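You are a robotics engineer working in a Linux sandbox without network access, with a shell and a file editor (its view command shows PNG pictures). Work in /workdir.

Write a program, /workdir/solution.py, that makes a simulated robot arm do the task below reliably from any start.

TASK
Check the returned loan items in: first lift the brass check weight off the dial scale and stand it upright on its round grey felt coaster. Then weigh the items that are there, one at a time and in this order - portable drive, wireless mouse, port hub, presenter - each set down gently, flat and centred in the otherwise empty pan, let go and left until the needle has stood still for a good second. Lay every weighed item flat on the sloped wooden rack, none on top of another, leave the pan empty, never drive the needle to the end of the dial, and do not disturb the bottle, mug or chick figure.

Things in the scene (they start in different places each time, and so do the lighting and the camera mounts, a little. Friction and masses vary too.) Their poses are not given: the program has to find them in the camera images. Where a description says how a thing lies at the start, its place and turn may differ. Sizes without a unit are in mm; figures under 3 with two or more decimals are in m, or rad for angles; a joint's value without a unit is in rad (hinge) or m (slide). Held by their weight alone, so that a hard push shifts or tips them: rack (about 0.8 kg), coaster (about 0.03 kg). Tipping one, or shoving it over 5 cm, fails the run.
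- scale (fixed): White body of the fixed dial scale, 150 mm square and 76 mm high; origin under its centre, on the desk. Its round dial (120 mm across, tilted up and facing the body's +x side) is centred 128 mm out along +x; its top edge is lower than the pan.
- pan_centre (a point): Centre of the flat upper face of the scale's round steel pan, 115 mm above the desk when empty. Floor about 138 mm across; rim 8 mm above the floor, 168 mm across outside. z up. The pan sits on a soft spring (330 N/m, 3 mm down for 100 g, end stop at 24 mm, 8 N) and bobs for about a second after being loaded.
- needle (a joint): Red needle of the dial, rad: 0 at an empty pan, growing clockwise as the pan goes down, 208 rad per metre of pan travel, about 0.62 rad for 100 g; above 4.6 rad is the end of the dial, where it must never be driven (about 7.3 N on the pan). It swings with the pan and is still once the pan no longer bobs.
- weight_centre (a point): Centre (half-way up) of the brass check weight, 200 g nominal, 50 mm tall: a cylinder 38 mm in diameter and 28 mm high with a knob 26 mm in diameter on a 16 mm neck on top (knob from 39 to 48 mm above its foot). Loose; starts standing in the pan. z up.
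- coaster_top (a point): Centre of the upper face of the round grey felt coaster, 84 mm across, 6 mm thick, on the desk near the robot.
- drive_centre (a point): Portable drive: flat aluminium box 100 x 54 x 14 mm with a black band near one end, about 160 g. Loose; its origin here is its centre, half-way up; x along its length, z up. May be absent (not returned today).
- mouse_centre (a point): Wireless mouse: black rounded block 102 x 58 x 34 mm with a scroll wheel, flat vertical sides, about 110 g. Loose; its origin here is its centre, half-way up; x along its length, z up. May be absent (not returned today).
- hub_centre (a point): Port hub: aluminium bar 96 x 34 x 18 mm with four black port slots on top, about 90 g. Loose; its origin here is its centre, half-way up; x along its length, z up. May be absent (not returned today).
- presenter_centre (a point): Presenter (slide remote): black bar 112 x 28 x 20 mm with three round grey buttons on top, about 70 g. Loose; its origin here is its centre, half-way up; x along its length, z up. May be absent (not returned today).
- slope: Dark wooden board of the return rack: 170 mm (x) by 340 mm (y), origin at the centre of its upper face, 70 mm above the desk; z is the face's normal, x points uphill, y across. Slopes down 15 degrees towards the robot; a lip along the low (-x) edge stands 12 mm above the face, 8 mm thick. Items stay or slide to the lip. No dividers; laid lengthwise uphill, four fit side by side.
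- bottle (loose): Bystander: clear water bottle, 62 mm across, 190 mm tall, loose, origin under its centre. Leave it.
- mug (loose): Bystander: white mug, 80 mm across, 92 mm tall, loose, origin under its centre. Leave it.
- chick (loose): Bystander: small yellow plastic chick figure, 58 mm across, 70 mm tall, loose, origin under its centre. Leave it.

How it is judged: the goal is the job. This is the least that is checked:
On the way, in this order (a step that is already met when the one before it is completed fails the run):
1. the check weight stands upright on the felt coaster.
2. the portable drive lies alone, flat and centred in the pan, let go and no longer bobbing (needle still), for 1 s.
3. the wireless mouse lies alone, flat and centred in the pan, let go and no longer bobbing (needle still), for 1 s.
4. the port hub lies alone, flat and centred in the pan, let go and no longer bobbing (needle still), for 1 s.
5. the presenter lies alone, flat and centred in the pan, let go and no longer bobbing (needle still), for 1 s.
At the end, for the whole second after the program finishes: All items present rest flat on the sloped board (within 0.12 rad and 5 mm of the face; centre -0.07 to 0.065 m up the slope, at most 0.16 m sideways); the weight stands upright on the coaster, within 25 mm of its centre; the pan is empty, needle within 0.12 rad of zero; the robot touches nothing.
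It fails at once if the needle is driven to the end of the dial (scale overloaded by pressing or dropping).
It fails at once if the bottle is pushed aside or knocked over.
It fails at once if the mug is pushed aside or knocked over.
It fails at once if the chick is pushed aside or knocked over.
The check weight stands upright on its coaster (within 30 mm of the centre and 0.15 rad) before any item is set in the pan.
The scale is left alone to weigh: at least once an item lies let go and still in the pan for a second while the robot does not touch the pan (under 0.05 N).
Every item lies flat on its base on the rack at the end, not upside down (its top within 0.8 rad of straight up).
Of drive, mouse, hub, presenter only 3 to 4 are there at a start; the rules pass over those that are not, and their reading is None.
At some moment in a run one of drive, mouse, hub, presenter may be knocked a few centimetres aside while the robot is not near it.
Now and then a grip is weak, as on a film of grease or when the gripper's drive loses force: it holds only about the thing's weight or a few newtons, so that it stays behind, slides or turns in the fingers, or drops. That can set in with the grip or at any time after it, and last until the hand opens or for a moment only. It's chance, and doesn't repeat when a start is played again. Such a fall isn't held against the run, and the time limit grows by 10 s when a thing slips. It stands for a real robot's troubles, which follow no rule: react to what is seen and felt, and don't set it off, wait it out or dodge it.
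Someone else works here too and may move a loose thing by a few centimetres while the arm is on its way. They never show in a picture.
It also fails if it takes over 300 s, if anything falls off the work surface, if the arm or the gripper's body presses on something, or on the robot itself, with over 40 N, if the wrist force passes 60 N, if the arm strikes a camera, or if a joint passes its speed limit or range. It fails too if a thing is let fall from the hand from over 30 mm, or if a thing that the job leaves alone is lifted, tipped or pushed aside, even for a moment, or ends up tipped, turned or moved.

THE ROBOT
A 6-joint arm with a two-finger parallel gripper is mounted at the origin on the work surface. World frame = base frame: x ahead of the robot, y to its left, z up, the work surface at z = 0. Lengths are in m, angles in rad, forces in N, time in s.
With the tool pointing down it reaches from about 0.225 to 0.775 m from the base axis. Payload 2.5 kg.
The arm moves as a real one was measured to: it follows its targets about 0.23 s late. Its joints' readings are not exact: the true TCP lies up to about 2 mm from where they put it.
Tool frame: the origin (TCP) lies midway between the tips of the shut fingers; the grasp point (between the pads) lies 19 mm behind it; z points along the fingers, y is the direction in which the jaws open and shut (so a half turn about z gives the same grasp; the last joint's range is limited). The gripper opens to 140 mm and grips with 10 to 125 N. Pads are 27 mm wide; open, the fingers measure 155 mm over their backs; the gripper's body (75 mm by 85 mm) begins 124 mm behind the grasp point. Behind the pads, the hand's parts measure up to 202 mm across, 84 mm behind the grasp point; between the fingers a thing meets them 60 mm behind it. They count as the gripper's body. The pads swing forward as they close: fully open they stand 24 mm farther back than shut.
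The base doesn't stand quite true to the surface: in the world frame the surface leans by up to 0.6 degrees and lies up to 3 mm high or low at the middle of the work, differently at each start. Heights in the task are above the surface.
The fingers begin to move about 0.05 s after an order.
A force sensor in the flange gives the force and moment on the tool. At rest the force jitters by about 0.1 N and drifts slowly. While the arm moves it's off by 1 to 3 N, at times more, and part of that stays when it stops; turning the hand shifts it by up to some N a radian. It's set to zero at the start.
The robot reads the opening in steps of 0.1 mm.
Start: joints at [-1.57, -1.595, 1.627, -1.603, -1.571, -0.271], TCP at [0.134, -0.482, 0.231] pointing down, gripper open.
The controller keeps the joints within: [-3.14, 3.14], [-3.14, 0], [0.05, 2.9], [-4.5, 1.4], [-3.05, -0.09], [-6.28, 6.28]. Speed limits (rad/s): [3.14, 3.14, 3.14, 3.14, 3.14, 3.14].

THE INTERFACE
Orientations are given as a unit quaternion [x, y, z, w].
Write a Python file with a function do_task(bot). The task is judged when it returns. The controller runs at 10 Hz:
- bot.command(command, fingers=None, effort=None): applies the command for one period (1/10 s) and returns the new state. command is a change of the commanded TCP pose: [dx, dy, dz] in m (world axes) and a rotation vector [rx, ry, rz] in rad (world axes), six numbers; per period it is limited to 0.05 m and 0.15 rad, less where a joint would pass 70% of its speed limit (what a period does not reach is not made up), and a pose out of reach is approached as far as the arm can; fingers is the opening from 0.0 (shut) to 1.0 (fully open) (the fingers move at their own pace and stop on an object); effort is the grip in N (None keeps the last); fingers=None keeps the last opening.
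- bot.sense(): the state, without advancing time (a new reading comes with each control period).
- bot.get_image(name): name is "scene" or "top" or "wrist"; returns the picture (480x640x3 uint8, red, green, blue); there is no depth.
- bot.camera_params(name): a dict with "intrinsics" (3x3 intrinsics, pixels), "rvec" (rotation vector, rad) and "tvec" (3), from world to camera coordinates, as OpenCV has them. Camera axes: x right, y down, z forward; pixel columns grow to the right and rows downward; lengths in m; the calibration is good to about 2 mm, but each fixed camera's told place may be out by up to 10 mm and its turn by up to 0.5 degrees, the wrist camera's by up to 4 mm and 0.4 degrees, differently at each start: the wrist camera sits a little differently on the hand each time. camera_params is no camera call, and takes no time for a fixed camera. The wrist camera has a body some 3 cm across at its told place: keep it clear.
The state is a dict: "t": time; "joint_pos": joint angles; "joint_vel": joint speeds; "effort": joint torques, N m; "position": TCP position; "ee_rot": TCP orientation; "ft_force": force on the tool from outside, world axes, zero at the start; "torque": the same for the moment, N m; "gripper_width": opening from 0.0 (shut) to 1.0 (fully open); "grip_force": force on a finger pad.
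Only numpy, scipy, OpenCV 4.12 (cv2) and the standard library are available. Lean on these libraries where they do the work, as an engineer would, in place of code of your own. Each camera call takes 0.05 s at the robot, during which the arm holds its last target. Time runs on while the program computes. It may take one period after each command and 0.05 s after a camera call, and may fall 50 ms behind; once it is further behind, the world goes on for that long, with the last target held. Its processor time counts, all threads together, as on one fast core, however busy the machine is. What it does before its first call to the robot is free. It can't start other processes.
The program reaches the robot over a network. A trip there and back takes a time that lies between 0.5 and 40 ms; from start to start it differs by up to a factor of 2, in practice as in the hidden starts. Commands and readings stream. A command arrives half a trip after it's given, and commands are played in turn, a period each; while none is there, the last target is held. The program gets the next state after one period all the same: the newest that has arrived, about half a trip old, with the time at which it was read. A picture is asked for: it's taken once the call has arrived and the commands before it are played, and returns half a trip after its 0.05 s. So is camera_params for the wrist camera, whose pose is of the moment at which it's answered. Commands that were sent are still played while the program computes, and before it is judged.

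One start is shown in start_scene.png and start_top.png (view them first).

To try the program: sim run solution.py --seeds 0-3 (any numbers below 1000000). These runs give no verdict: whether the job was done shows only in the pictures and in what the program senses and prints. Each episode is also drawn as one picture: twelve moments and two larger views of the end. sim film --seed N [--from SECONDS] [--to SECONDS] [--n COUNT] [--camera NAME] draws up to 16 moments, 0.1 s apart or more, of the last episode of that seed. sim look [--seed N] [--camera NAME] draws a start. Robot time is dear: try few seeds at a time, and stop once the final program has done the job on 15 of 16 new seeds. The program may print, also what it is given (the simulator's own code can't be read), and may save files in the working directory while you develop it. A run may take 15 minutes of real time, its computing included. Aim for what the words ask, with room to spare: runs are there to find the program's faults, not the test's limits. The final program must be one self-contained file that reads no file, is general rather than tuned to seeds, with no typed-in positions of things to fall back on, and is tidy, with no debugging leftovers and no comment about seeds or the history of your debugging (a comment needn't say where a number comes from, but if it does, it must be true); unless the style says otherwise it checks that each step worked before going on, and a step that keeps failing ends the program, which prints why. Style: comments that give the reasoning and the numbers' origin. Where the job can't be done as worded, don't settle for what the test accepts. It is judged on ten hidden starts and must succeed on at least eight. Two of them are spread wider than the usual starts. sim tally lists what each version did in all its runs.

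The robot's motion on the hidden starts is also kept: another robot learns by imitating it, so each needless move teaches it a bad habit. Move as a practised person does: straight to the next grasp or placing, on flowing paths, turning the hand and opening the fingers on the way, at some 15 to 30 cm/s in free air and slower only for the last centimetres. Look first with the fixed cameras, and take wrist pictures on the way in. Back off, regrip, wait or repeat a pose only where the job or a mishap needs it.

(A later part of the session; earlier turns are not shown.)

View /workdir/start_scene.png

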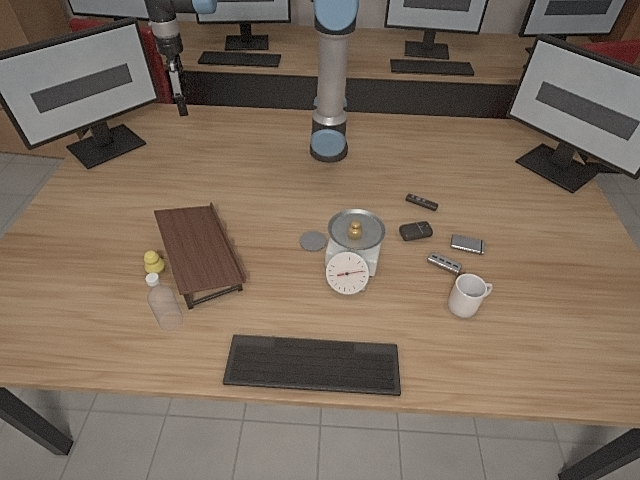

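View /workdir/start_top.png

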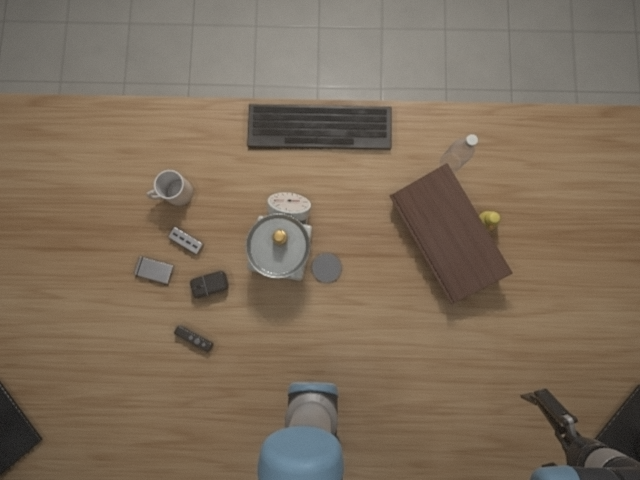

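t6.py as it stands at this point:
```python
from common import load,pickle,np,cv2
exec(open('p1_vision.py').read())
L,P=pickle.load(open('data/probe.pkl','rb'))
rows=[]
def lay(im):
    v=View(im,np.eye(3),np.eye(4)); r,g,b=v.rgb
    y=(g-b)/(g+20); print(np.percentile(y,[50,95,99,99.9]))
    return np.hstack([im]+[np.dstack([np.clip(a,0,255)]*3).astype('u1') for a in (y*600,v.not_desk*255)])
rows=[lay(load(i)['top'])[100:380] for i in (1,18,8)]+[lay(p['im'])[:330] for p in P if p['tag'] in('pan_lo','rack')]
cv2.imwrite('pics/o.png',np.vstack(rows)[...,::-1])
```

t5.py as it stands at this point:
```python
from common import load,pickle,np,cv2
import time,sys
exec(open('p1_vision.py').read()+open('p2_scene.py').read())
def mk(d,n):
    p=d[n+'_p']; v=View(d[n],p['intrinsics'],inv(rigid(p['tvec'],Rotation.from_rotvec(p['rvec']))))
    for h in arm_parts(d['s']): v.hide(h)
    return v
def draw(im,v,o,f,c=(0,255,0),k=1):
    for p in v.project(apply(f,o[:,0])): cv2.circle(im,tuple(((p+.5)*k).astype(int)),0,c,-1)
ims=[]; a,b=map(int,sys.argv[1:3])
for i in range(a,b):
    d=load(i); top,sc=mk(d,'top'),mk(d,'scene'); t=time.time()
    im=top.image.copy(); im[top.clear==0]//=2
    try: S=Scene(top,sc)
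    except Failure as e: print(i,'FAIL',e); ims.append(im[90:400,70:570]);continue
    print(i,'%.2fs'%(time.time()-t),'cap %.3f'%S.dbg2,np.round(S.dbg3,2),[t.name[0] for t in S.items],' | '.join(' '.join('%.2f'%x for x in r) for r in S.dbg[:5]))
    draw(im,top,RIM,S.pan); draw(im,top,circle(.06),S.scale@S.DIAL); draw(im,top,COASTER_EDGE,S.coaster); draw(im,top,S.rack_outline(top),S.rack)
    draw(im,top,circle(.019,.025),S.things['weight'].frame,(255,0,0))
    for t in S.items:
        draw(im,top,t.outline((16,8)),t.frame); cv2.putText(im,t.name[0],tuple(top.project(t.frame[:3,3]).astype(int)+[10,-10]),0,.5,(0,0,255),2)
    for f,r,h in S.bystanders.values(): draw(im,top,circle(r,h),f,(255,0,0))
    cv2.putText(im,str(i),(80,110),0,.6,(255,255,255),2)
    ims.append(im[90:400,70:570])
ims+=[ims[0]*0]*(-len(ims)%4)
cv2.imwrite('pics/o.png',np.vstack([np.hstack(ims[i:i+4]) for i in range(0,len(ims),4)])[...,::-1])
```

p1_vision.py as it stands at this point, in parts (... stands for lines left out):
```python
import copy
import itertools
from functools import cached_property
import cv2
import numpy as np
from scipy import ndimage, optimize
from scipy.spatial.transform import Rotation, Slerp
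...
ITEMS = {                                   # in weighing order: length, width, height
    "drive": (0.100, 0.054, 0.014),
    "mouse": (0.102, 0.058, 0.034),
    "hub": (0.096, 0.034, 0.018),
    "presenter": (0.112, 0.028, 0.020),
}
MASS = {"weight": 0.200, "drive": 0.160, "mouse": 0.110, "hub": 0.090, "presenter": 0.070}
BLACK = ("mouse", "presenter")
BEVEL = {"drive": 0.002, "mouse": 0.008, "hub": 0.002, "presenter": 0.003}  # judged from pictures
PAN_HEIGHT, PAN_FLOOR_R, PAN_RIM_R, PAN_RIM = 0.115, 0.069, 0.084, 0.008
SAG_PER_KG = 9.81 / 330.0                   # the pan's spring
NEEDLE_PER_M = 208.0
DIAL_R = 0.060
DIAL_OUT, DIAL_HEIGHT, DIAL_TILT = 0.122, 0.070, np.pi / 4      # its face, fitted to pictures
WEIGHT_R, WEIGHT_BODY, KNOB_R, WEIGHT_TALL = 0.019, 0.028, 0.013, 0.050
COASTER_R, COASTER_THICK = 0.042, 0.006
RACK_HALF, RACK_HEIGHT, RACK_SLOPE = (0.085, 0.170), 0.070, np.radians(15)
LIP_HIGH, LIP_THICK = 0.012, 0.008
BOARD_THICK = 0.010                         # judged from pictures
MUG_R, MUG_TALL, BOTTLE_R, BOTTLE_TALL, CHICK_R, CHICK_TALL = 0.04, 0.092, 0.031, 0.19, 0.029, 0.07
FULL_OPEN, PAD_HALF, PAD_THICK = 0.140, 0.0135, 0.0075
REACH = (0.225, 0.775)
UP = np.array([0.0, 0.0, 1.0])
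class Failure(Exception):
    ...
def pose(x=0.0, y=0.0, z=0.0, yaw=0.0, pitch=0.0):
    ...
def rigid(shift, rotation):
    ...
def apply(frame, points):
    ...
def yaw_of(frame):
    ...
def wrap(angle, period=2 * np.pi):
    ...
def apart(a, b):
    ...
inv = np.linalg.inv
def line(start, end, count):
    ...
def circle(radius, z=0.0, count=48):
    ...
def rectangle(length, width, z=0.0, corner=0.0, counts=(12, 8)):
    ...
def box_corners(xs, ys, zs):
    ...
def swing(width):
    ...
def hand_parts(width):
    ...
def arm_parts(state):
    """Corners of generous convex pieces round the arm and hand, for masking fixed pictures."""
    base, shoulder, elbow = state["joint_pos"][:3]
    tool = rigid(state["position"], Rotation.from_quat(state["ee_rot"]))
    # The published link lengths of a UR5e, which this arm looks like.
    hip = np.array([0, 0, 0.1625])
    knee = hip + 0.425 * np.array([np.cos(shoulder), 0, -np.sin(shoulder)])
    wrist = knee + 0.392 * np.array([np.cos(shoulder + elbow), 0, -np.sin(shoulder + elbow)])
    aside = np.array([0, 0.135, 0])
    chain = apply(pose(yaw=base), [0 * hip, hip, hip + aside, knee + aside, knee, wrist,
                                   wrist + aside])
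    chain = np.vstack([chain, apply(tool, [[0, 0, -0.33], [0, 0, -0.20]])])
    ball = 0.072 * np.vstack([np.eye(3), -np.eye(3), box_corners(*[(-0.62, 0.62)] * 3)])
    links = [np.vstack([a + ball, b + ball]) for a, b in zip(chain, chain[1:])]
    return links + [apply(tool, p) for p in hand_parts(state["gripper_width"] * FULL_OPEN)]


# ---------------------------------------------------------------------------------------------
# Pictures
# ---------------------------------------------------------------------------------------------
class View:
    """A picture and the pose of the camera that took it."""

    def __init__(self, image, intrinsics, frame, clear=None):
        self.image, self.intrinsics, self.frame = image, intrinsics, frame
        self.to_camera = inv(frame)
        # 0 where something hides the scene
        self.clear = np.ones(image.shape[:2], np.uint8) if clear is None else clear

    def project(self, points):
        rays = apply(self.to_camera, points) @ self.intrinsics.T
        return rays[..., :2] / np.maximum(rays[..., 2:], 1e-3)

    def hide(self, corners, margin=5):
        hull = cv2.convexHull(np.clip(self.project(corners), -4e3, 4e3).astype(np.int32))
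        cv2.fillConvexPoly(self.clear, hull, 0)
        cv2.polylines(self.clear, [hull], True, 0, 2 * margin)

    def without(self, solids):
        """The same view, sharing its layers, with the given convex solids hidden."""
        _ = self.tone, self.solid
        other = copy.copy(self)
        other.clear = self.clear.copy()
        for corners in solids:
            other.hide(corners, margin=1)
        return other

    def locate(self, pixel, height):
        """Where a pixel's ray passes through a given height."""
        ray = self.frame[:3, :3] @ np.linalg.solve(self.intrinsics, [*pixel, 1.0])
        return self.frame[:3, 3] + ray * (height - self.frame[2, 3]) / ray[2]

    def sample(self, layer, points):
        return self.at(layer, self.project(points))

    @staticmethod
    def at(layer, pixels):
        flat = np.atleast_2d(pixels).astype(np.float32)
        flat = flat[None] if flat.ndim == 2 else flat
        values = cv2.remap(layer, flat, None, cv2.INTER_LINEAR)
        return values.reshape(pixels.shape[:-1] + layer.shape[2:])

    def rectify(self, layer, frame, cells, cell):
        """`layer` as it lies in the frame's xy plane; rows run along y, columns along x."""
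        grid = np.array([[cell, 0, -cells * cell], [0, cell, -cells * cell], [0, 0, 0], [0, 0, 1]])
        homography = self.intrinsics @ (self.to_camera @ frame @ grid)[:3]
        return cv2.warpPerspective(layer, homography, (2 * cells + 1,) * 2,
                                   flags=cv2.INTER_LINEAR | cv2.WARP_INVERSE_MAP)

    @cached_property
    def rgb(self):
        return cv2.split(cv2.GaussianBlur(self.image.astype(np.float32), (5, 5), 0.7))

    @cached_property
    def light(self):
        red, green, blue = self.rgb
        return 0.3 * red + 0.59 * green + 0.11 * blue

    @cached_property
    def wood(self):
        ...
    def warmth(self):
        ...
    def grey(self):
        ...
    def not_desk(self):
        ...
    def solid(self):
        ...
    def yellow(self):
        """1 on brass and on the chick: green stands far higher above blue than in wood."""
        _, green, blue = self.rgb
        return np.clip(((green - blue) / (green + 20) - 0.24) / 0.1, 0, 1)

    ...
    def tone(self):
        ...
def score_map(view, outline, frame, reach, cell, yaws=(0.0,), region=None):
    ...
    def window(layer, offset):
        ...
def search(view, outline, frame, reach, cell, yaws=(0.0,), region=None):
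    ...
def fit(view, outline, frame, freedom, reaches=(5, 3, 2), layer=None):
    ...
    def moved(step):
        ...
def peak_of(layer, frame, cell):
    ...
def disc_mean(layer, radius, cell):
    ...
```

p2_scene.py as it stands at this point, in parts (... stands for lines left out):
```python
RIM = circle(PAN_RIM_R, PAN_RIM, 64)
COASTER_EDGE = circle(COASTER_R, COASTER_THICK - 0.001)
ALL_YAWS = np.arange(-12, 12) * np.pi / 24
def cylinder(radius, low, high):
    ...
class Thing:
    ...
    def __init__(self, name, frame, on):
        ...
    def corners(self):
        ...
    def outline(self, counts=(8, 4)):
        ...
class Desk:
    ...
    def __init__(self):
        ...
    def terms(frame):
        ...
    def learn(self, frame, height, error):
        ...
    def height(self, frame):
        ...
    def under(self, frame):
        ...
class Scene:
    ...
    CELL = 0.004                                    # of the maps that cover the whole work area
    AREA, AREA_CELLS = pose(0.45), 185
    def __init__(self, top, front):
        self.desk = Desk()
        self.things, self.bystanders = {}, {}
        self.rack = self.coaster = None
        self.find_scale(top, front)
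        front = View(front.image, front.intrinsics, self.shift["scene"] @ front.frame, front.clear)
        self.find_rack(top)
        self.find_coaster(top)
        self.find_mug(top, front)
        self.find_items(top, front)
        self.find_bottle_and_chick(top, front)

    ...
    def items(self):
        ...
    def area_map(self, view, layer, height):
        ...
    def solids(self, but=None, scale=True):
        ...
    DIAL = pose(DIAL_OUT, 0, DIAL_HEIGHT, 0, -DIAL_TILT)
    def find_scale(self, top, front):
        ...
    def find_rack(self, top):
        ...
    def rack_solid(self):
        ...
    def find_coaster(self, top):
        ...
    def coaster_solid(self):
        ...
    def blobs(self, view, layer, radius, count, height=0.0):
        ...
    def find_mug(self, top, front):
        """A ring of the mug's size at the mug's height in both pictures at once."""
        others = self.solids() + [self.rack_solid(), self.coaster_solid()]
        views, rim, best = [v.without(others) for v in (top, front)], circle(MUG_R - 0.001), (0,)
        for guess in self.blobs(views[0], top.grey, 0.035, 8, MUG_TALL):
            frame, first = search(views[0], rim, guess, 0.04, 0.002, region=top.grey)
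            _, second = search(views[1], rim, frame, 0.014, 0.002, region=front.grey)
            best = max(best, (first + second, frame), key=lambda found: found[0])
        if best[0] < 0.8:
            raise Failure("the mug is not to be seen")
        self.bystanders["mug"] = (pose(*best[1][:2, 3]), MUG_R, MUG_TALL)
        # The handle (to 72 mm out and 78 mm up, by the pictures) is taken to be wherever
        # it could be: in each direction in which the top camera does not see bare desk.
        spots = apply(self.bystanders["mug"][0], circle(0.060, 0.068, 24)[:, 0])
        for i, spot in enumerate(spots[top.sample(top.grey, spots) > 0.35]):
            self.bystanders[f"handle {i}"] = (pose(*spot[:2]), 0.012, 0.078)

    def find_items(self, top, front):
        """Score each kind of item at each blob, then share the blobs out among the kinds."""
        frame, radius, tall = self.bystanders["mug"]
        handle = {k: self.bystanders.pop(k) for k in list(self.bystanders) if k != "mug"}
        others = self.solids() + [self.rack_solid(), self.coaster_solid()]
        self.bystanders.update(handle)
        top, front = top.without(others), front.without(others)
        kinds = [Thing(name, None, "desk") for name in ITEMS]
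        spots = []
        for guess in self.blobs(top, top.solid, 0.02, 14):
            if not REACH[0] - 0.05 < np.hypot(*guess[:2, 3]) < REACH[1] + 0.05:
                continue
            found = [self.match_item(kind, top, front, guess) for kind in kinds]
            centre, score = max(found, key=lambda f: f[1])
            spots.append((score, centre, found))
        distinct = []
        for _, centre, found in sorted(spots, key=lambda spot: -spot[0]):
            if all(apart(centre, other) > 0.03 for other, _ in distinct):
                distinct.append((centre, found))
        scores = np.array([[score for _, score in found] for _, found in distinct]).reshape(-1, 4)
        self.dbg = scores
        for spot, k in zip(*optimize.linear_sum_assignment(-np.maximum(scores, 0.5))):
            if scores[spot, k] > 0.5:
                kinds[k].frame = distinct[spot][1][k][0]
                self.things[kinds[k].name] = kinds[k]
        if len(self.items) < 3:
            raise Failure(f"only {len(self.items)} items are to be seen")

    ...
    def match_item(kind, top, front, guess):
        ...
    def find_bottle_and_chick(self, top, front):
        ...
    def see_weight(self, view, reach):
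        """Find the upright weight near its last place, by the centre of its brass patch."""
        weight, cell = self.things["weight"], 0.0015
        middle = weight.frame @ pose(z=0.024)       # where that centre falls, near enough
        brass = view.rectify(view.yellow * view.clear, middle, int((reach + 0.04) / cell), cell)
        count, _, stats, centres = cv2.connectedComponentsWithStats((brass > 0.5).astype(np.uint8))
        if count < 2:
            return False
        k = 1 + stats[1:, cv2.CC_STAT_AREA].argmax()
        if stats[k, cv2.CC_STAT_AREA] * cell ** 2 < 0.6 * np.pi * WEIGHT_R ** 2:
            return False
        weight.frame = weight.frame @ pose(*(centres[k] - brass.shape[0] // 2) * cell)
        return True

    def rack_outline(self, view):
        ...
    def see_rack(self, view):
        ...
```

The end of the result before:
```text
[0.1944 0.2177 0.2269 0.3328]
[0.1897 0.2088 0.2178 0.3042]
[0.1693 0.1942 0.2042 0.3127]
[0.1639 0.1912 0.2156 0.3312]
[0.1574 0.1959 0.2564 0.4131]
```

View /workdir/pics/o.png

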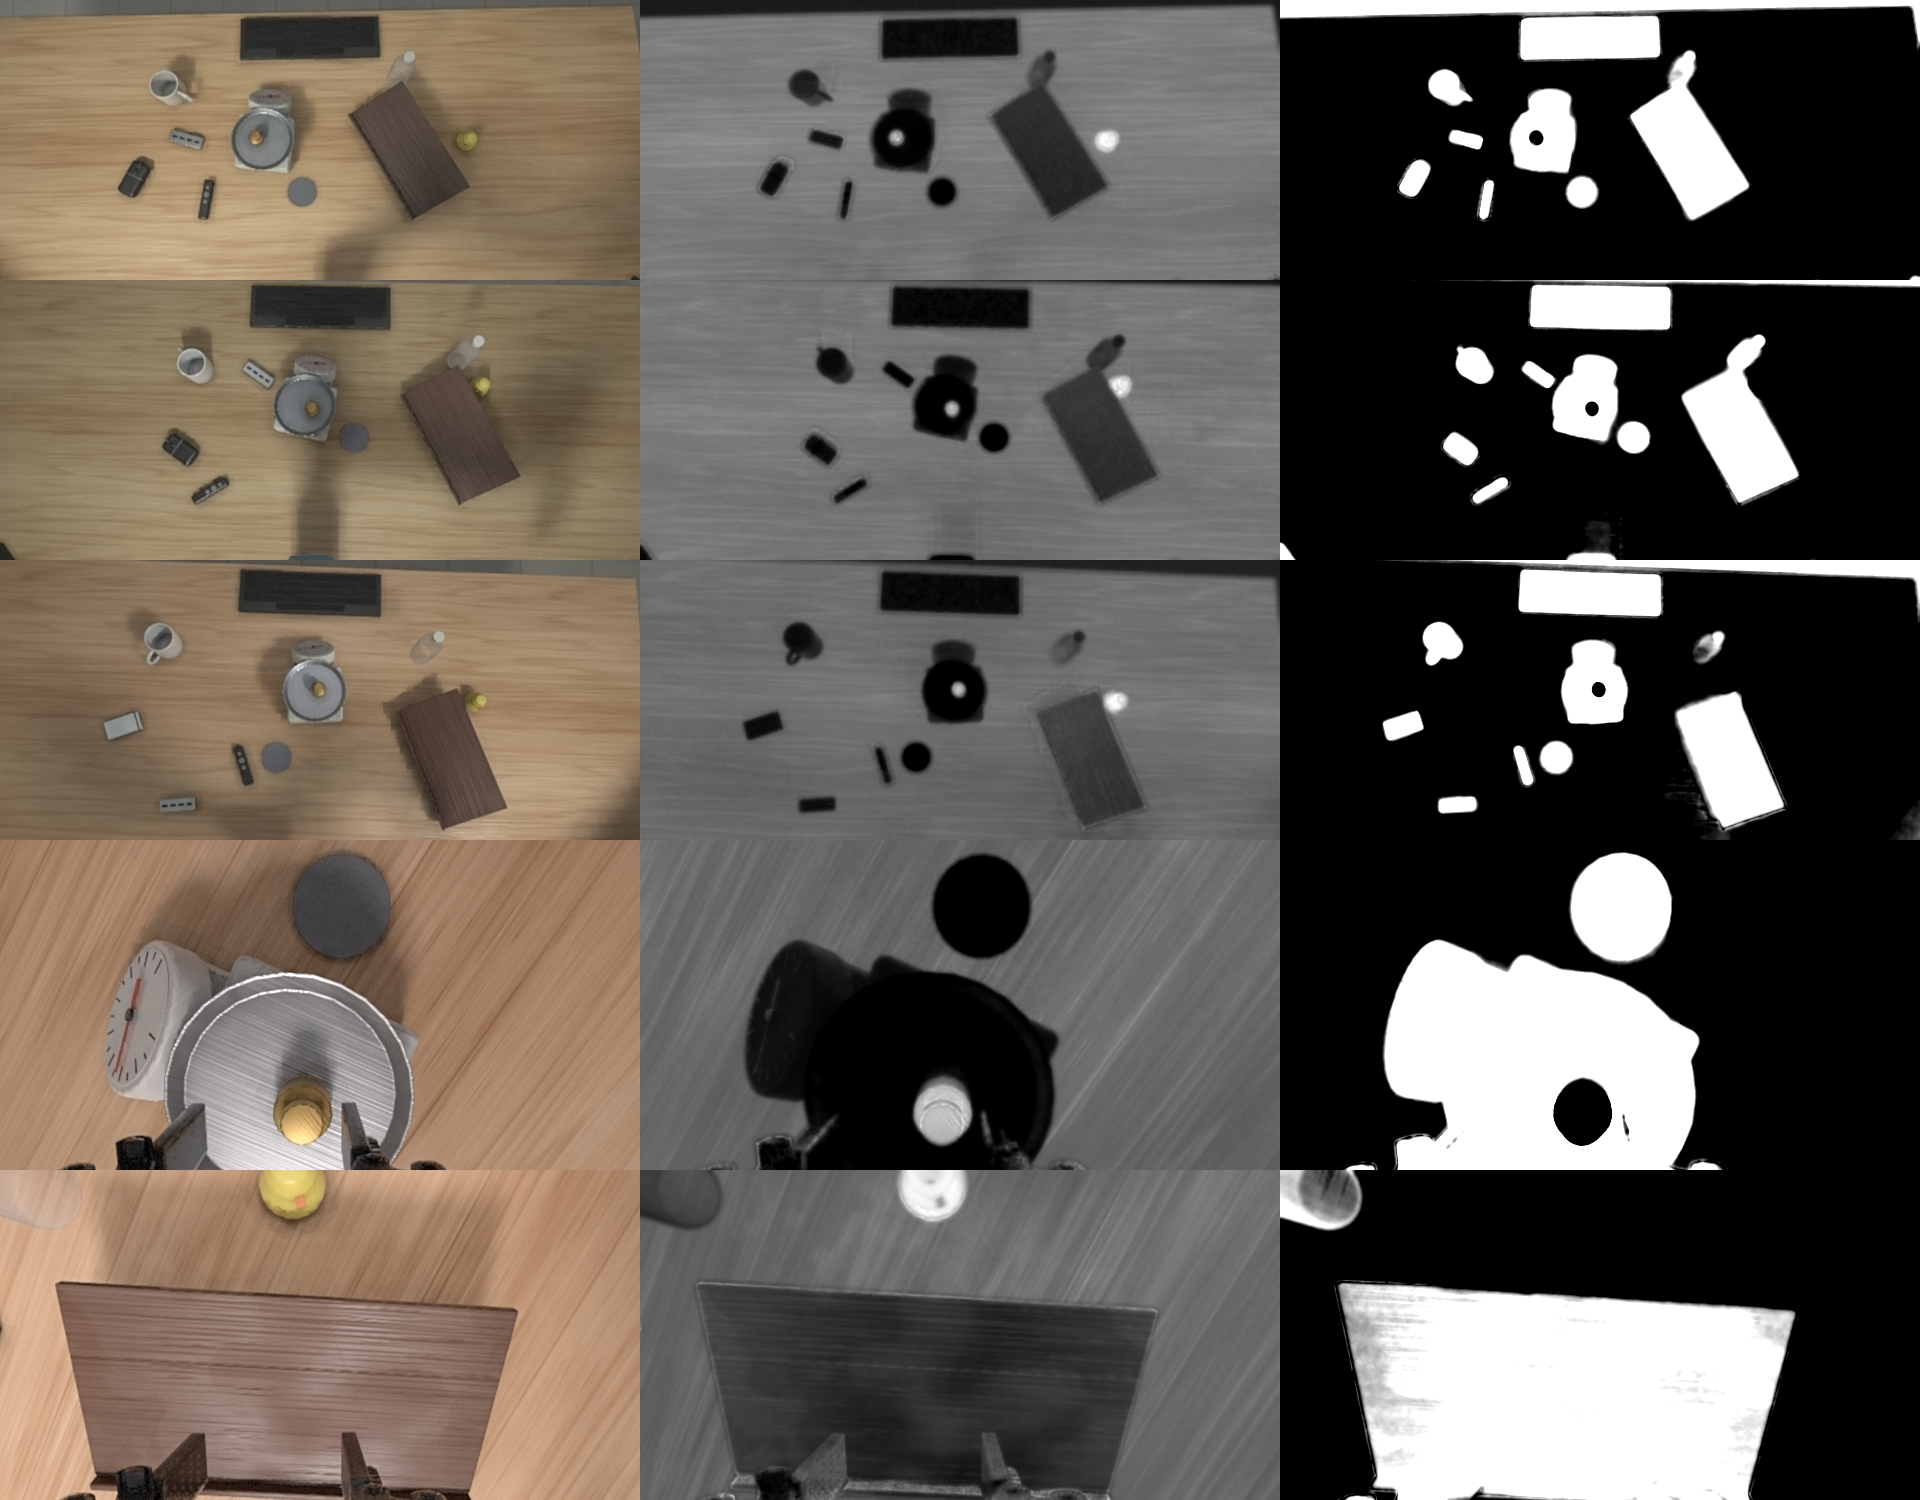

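```bash
cd /workdir; python3 - <<'E'
import re
t=open('p1_vision.py').read()
i=t.index("    @cached_property\n    def solid"); j=t.index("    @cached_property\n    def yellow")
t=t[:i]+t[j:]
t=t.replace('''        return np.clip(((green - blue) / (green + 20) - 0.24) / 0.1, 0, 1)''','''        share = (green - blue) / (green + 20)
        return np.clip((share / np.percentile(share[::8, ::8], 75) - 1.15) / 0.3, 0, 1)''').replace("self.tone, self.solid","self.tone, self.not_desk")
open('p1_vision.py','w').write(t)
t=open('p2_scene.py').read()
t=re.sub(r'(top|front)\.solid\b',r'\1.not_desk',t).replace("0.6 * np.pi * WEIGHT_R","0.25 * np.pi * WEIGHT_R").replace("top.sample(top.grey, spots) > 0.35","top.sample(top.not_desk, spots) > 0.5")
open('p2_scene.py','w').write(t)
E
python3 t5.py 0 20
```

View /workdir/pics/o.png

```text
0 1.14s cap 0.229 [0.89 0.95] ['d', 'm', 'h', 'p'] 1.05 0.89 0.71 0.53 | 0.79 1.03 0.51 0.72 | 0.43 0.56 0.78 1.03 | 0.85 0.61 0.95 0.57
1 0.98s cap 0.204 [0.91 0.99] ['m', 'h', 'p'] 0.50 0.57 0.77 1.05 | 0.74 0.51 1.05 0.55 | 0.80 1.03 0.50 0.67
2 1.08s cap 0.236 [0.86 0.9 ] ['m', 'h', 'p'] 0.38 0.59 0.72 1.04 | 0.72 0.53 1.01 0.68 | 0.64 0.89 0.50 0.67
3 1.24s cap 0.222 [0.89 0.77] ['d', 'm', 'h', 'p'] 0.50 0.68 0.75 1.01 | 0.86 0.61 0.99 0.57 | 0.72 0.98 0.51 0.61 | 0.88 0.89 0.62 0.57
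4 1.10s cap 0.147 [0.84 0.91] ['d', 'm', 'h', 'p'] 0.82 1.08 0.56 0.66 | 0.40 0.41 0.73 1.05 | 0.80 0.52 1.00 0.50 | 0.97 0.80 0.70 0.49 | 0.62 0.49 0.58 0.35
5 1.13s cap 0.227 [0.91 0.97] ['d', 'm', 'h', 'p'] 1.06 0.89 0.76 0.53 | 0.74 0.54 1.06 0.70 | 0.52 0.59 0.67 0.96 | 0.70 0.96 0.52 0.66
6 1.07s cap 0.232 [0.8  0.79] ['d', 'm', 'h', 'p'] 0.80 1.05 0.52 0.64 | 0.44 0.64 0.76 1.04 | 0.66 0.46 1.03 0.59 | 0.98 0.81 0.68 0.48
7 1.03s cap 0.217 [0.86 0.93] ['d', 'm', 'h', 'p'] 0.73 0.52 1.04 0.64 | 0.76 1.02 0.49 0.68 | 0.42 0.63 0.74 1.01 | 1.00 0.83 0.67 0.51
8 0.91s cap 0.214 [0.72 0.87] ['d', 'h', 'p'] 1.05 0.87 0.73 0.48 | 0.48 0.43 0.74 1.04 | 0.69 0.44 0.96 0.54
9 0.96s cap 0.224 [0.89 0.96] ['d', 'm', 'h', 'p'] 0.80 0.56 1.03 0.61 | 0.76 1.02 0.52 0.65 | 0.37 0.53 0.71 1.01 | 0.55 0.37 0.57 0.46
10 1.18s cap 0.210 [0.82 0.89] ['d', 'm', 'h', 'p'] 0.76 1.03 0.49 0.62 | 0.44 0.51 0.73 1.02 | 0.81 0.54 0.95 0.58 | 0.95 0.78 0.66 0.49 | 0.59 0.47 0.58 0.36
11 1.24s cap 0.218 [0.93 0.96] ['d', 'm', 'h', 'p'] 0.42 0.65 0.76 1.06 | 0.64 0.93 0.44 0.63 | 0.65 0.44 0.91 0.50 | 0.81 0.64 0.56 0.38 | 0.54 0.41 0.57 0.36
12 1.05s cap 0.218 [0.74 0.91] ['m', 'h', 'p'] 0.55 0.46 0.73 1.06 | 0.73 0.52 1.05 0.67 | 0.71 1.02 0.55 0.65 | 0.40 0.48 0.35 0.35
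13 0.90s cap 0.039 [0.84 0.73] ['d', 'm', 'h', 'p'] 0.80 1.04 0.49 0.69 | 0.99 0.82 0.70 0.52 | 0.42 0.34 0.64 0.91 | 0.56 0.42 0.55 0.32
14 0.89s cap 0.207 [0.74 0.9 ] ['m', 'h', 'p'] 0.47 0.49 0.74 1.06 | 0.85 0.56 0.98 0.60 | 0.70 0.98 0.52 0.66
15 0.85s cap 0.229 [0.71 0.92] ['d', 'm', 'p'] 1.07 0.86 0.73 0.49 | 0.38 0.58 0.69 1.06 | 0.65 0.94 0.49 0.61
16 0.87s cap 0.230 [0.73 0.87] ['d', 'm', 'h', 'p'] 0.37 0.59 0.70 1.05 | 0.79 0.51 1.03 0.51 | 0.72 1.02 0.56 0.64 | 1.02 0.83 0.68 0.48
17 0.88s cap 0.222 [0.85 0.87] ['d', 'h', 'p'] 0.82 0.56 1.03 0.60 | 0.43 0.47 0.71 0.97 | 0.79 0.63 0.56 0.37 | 0.57 0.43 0.56 0.35
18 0.71s cap 0.217 [0.81 0.84] ['m', 'h', 'p'] 0.76 1.02 0.52 0.69 | 0.44 0.63 0.72 1.01 | 0.76 0.50 0.99 0.60
19 1.12s cap 0.230 [0.79 0.9 ] ['d', 'm', 'h', 'p'] 0.79 1.04 0.50 0.67 | 0.48 0.55 0.76 1.02 | 1.02 0.82 0.71 0.50 | 0.70 0.48 0.99 0.56
```

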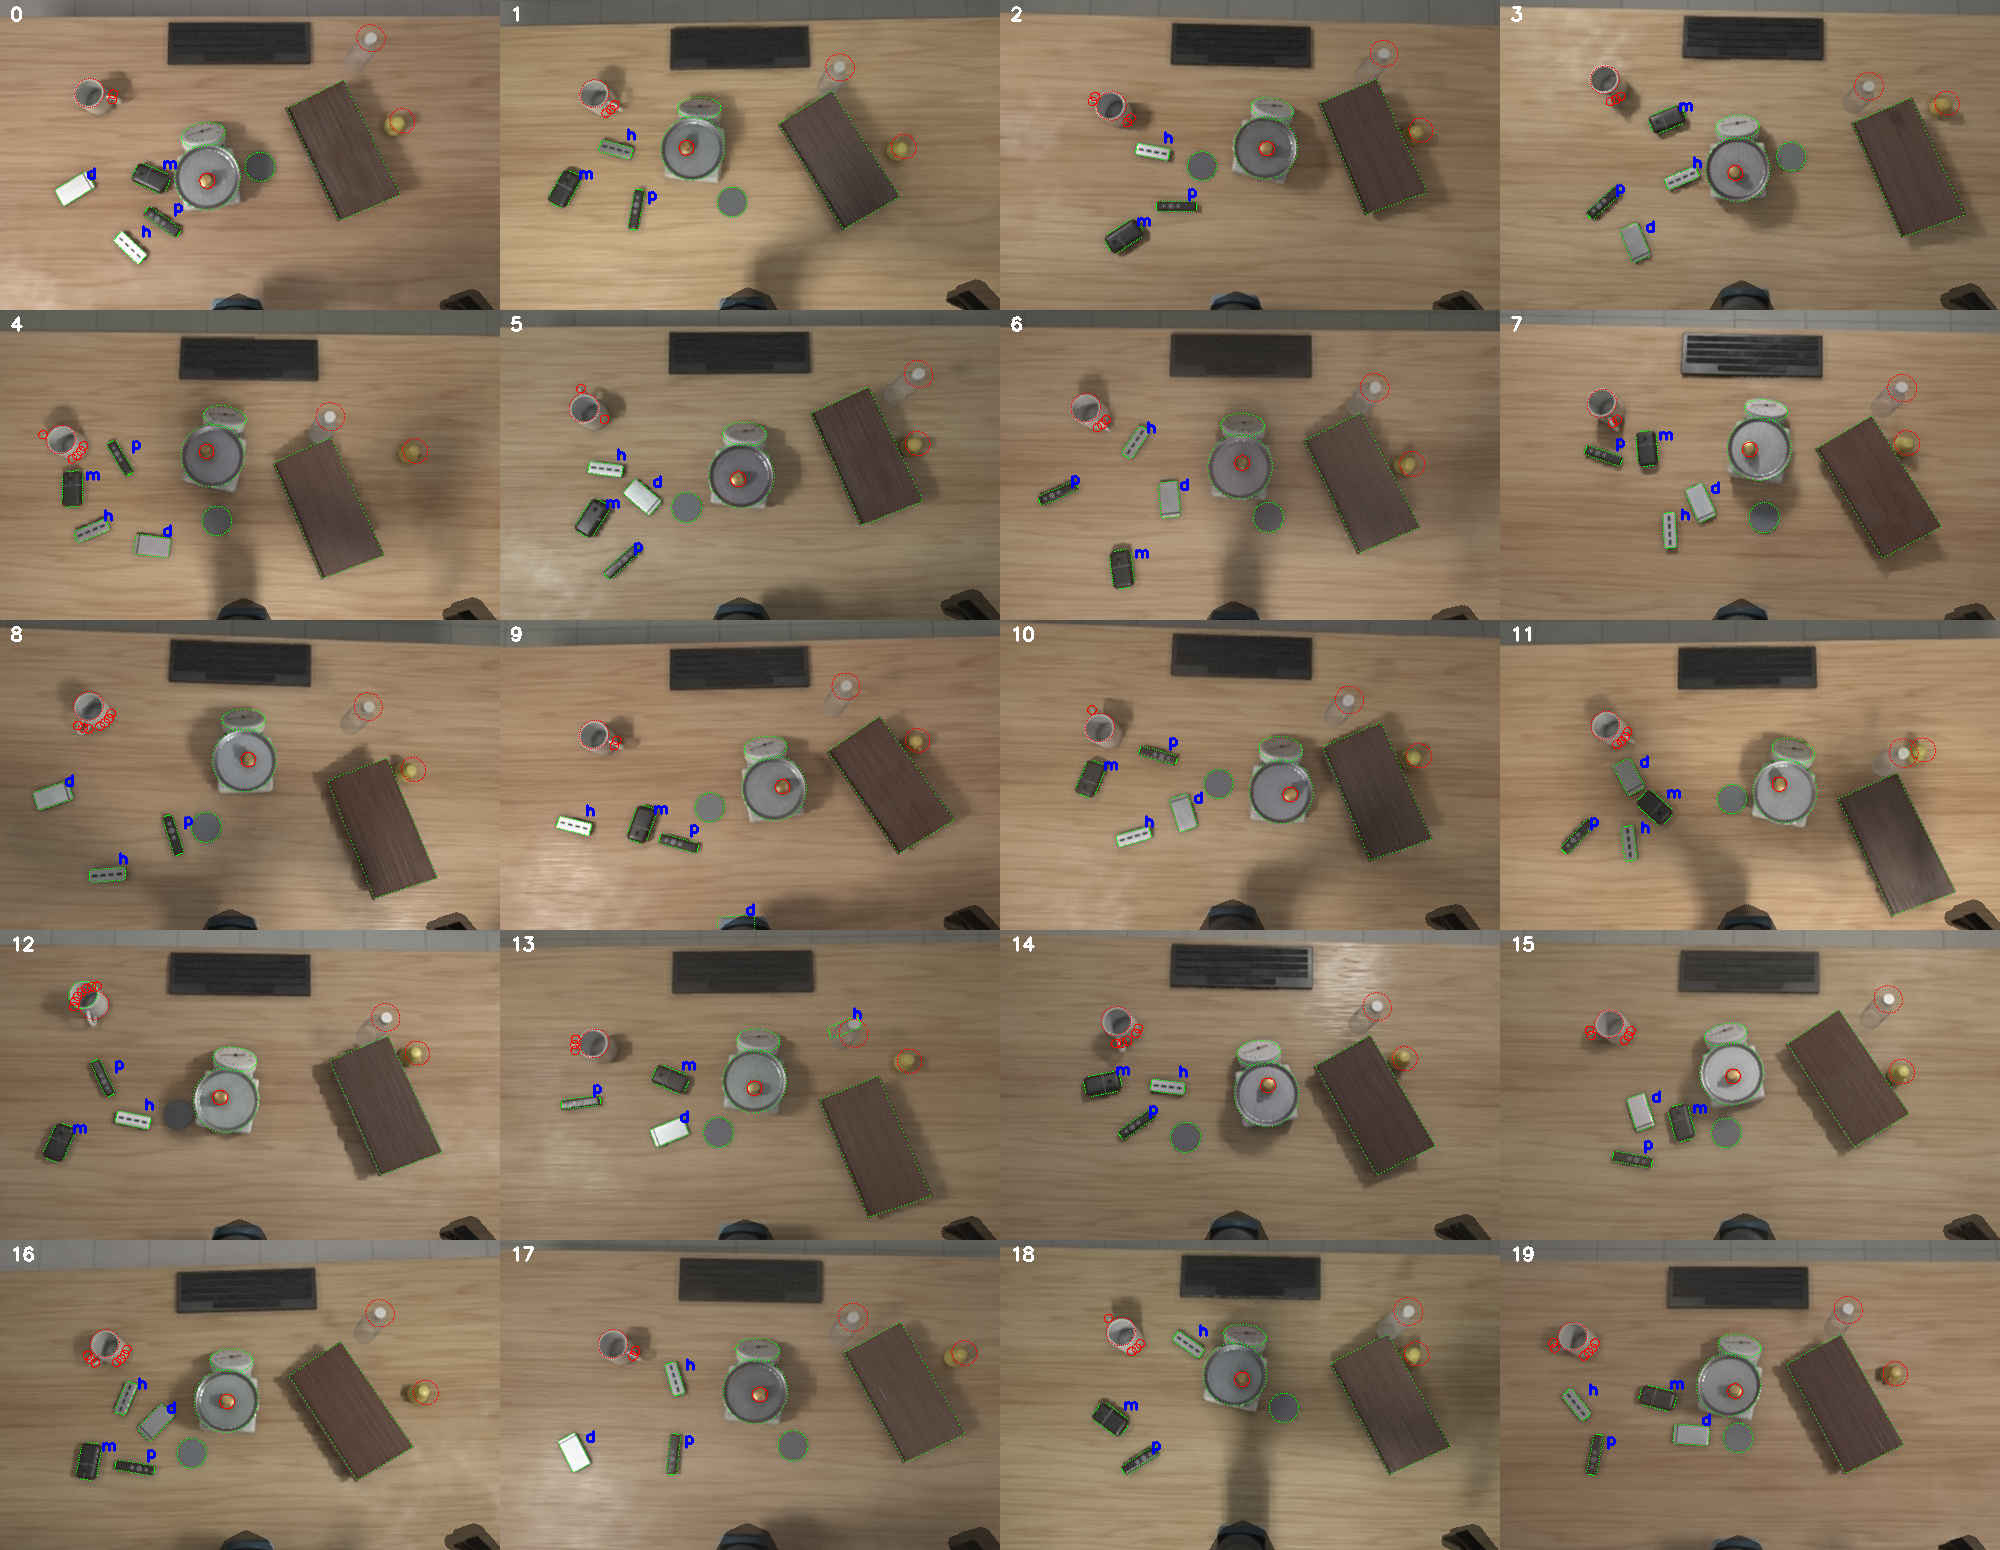

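```bash
cd /workdir; python3 - <<'E'
t=open('p1_vision.py').read()
t=t.replace("ball = 0.072 * np.vstack([np.eye(3), -np.eye(3), box_corners(*[(-0.62, 0.62)] * 3)])","ball = 0.09 * np.vstack([np.eye(3), -np.eye(3), box_corners(*[(-0.7, 0.7)] * 3)])")
open('p1_vision.py','w').write(t)
t=open('p2_scene.py').read()
t=t.replace("""        self.find_coaster(top)
        self.find_mug(top, front)
""","""        self.find_mug(top, front)
        self.find_coaster(top)
""").replace("""        others = self.solids() + [self.rack_solid(), self.coaster_solid()]
        views, rim""","""        others = self.solids() + [self.rack_solid()]
        views, rim""").replace("np.maximum(scores, 0.5)","np.maximum(scores, 0.68)").replace("scores[spot, k] > 0.5","scores[spot, k] > 0.68")
open('p2_scene.py','w').write(t)
E
python3 t5.py 0 20 | cut -c1-60; cat > t6.py <<'E'
exec(open('t5.py').read().split('ims=[]')[0])
ims=[]
for i in (0,7,11,17,12,4):
    d=load(i); top,sc=mk(d,'top'),mk(d,'scene'); S=Scene(top,sc)
    sc=View(sc.image,sc.intrinsics,S.shift['scene']@sc.frame)
    m=S.bystanders['mug'][0]; t=S.items[0]
    ims.append(np.vstack([top.rectify(top.image,m@pose(z=.07),150,.0007),sc.rectify(sc.image,m@pose(z=.07),150,.0007),top.rectify(top.image,t.frame,150,.0007),top.rectify(np.dstack([top.not_desk*255]*3),t.frame,150,.0007).astype('u1')]))
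cv2.imwrite('pics/o.png',np.hstack(ims)[...,::-1])
E
python3 t6.py
```

View /workdir/pics/o.png

```text
0 0.77s cap 0.229 [0.89 0.95] ['d', 'm', 'h', 'p'] 1.05 0.89
1 0.82s cap 0.204 [0.91 0.99] ['m', 'h', 'p'] 0.50 0.57 0.77
2 0.82s cap 0.236 [0.86 0.9 ] ['m', 'h', 'p'] 0.38 0.59 0.72
3 0.86s cap 0.222 [0.89 0.77] ['d', 'm', 'h', 'p'] 0.50 0.68
4 0.74s cap 0.147 [0.84 0.91] ['d', 'm', 'h', 'p'] 0.82 1.08
5 0.76s cap 0.227 [0.91 0.97] ['d', 'm', 'h', 'p'] 1.06 0.89
6 0.69s cap 0.232 [0.8  0.79] ['d', 'm', 'h', 'p'] 0.80 1.05
7 0.70s cap 0.217 [0.86 0.93] ['d', 'm', 'h', 'p'] 0.73 0.52
8 0.61s cap 0.214 [0.72 0.87] ['d', 'h', 'p'] 1.05 0.87 0.73
9 0.50s cap 0.224 [0.89 0.96] ['m', 'h', 'p'] 0.80 0.56 1.03
10 0.73s cap 0.210 [0.82 0.89] ['d', 'm', 'h', 'p'] 0.76 1.0
11 0.82s cap 0.218 [0.93 0.96] ['d', 'm', 'h', 'p'] 0.42 0.6
12 0.61s cap 0.218 [0.74 0.91] ['m', 'h', 'p'] 0.55 0.46 0.7
13 0.70s cap 0.217 [0.84 0.73] ['d', 'm', 'p'] 0.80 1.04 0.4
14 0.76s cap 0.207 [0.74 0.9 ] ['m', 'h', 'p'] 0.47 0.49 0.7
15 0.74s cap 0.229 [0.71 0.92] ['d', 'm', 'p'] 1.07 0.86 0.7
16 0.75s cap 0.230 [0.73 0.87] ['d', 'm', 'h', 'p'] 0.37 0.5
17 0.91s cap 0.222 [0.85 0.87] ['d', 'h', 'p'] 0.82 0.56 1.0
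18 0.91s cap 0.217 [0.81 0.84] ['m', 'h', 'p'] 0.76 1.02 0.5
19 0.98s cap 0.230 [0.79 0.9 ] ['d', 'm', 'h', 'p'] 0.79 1.0
```

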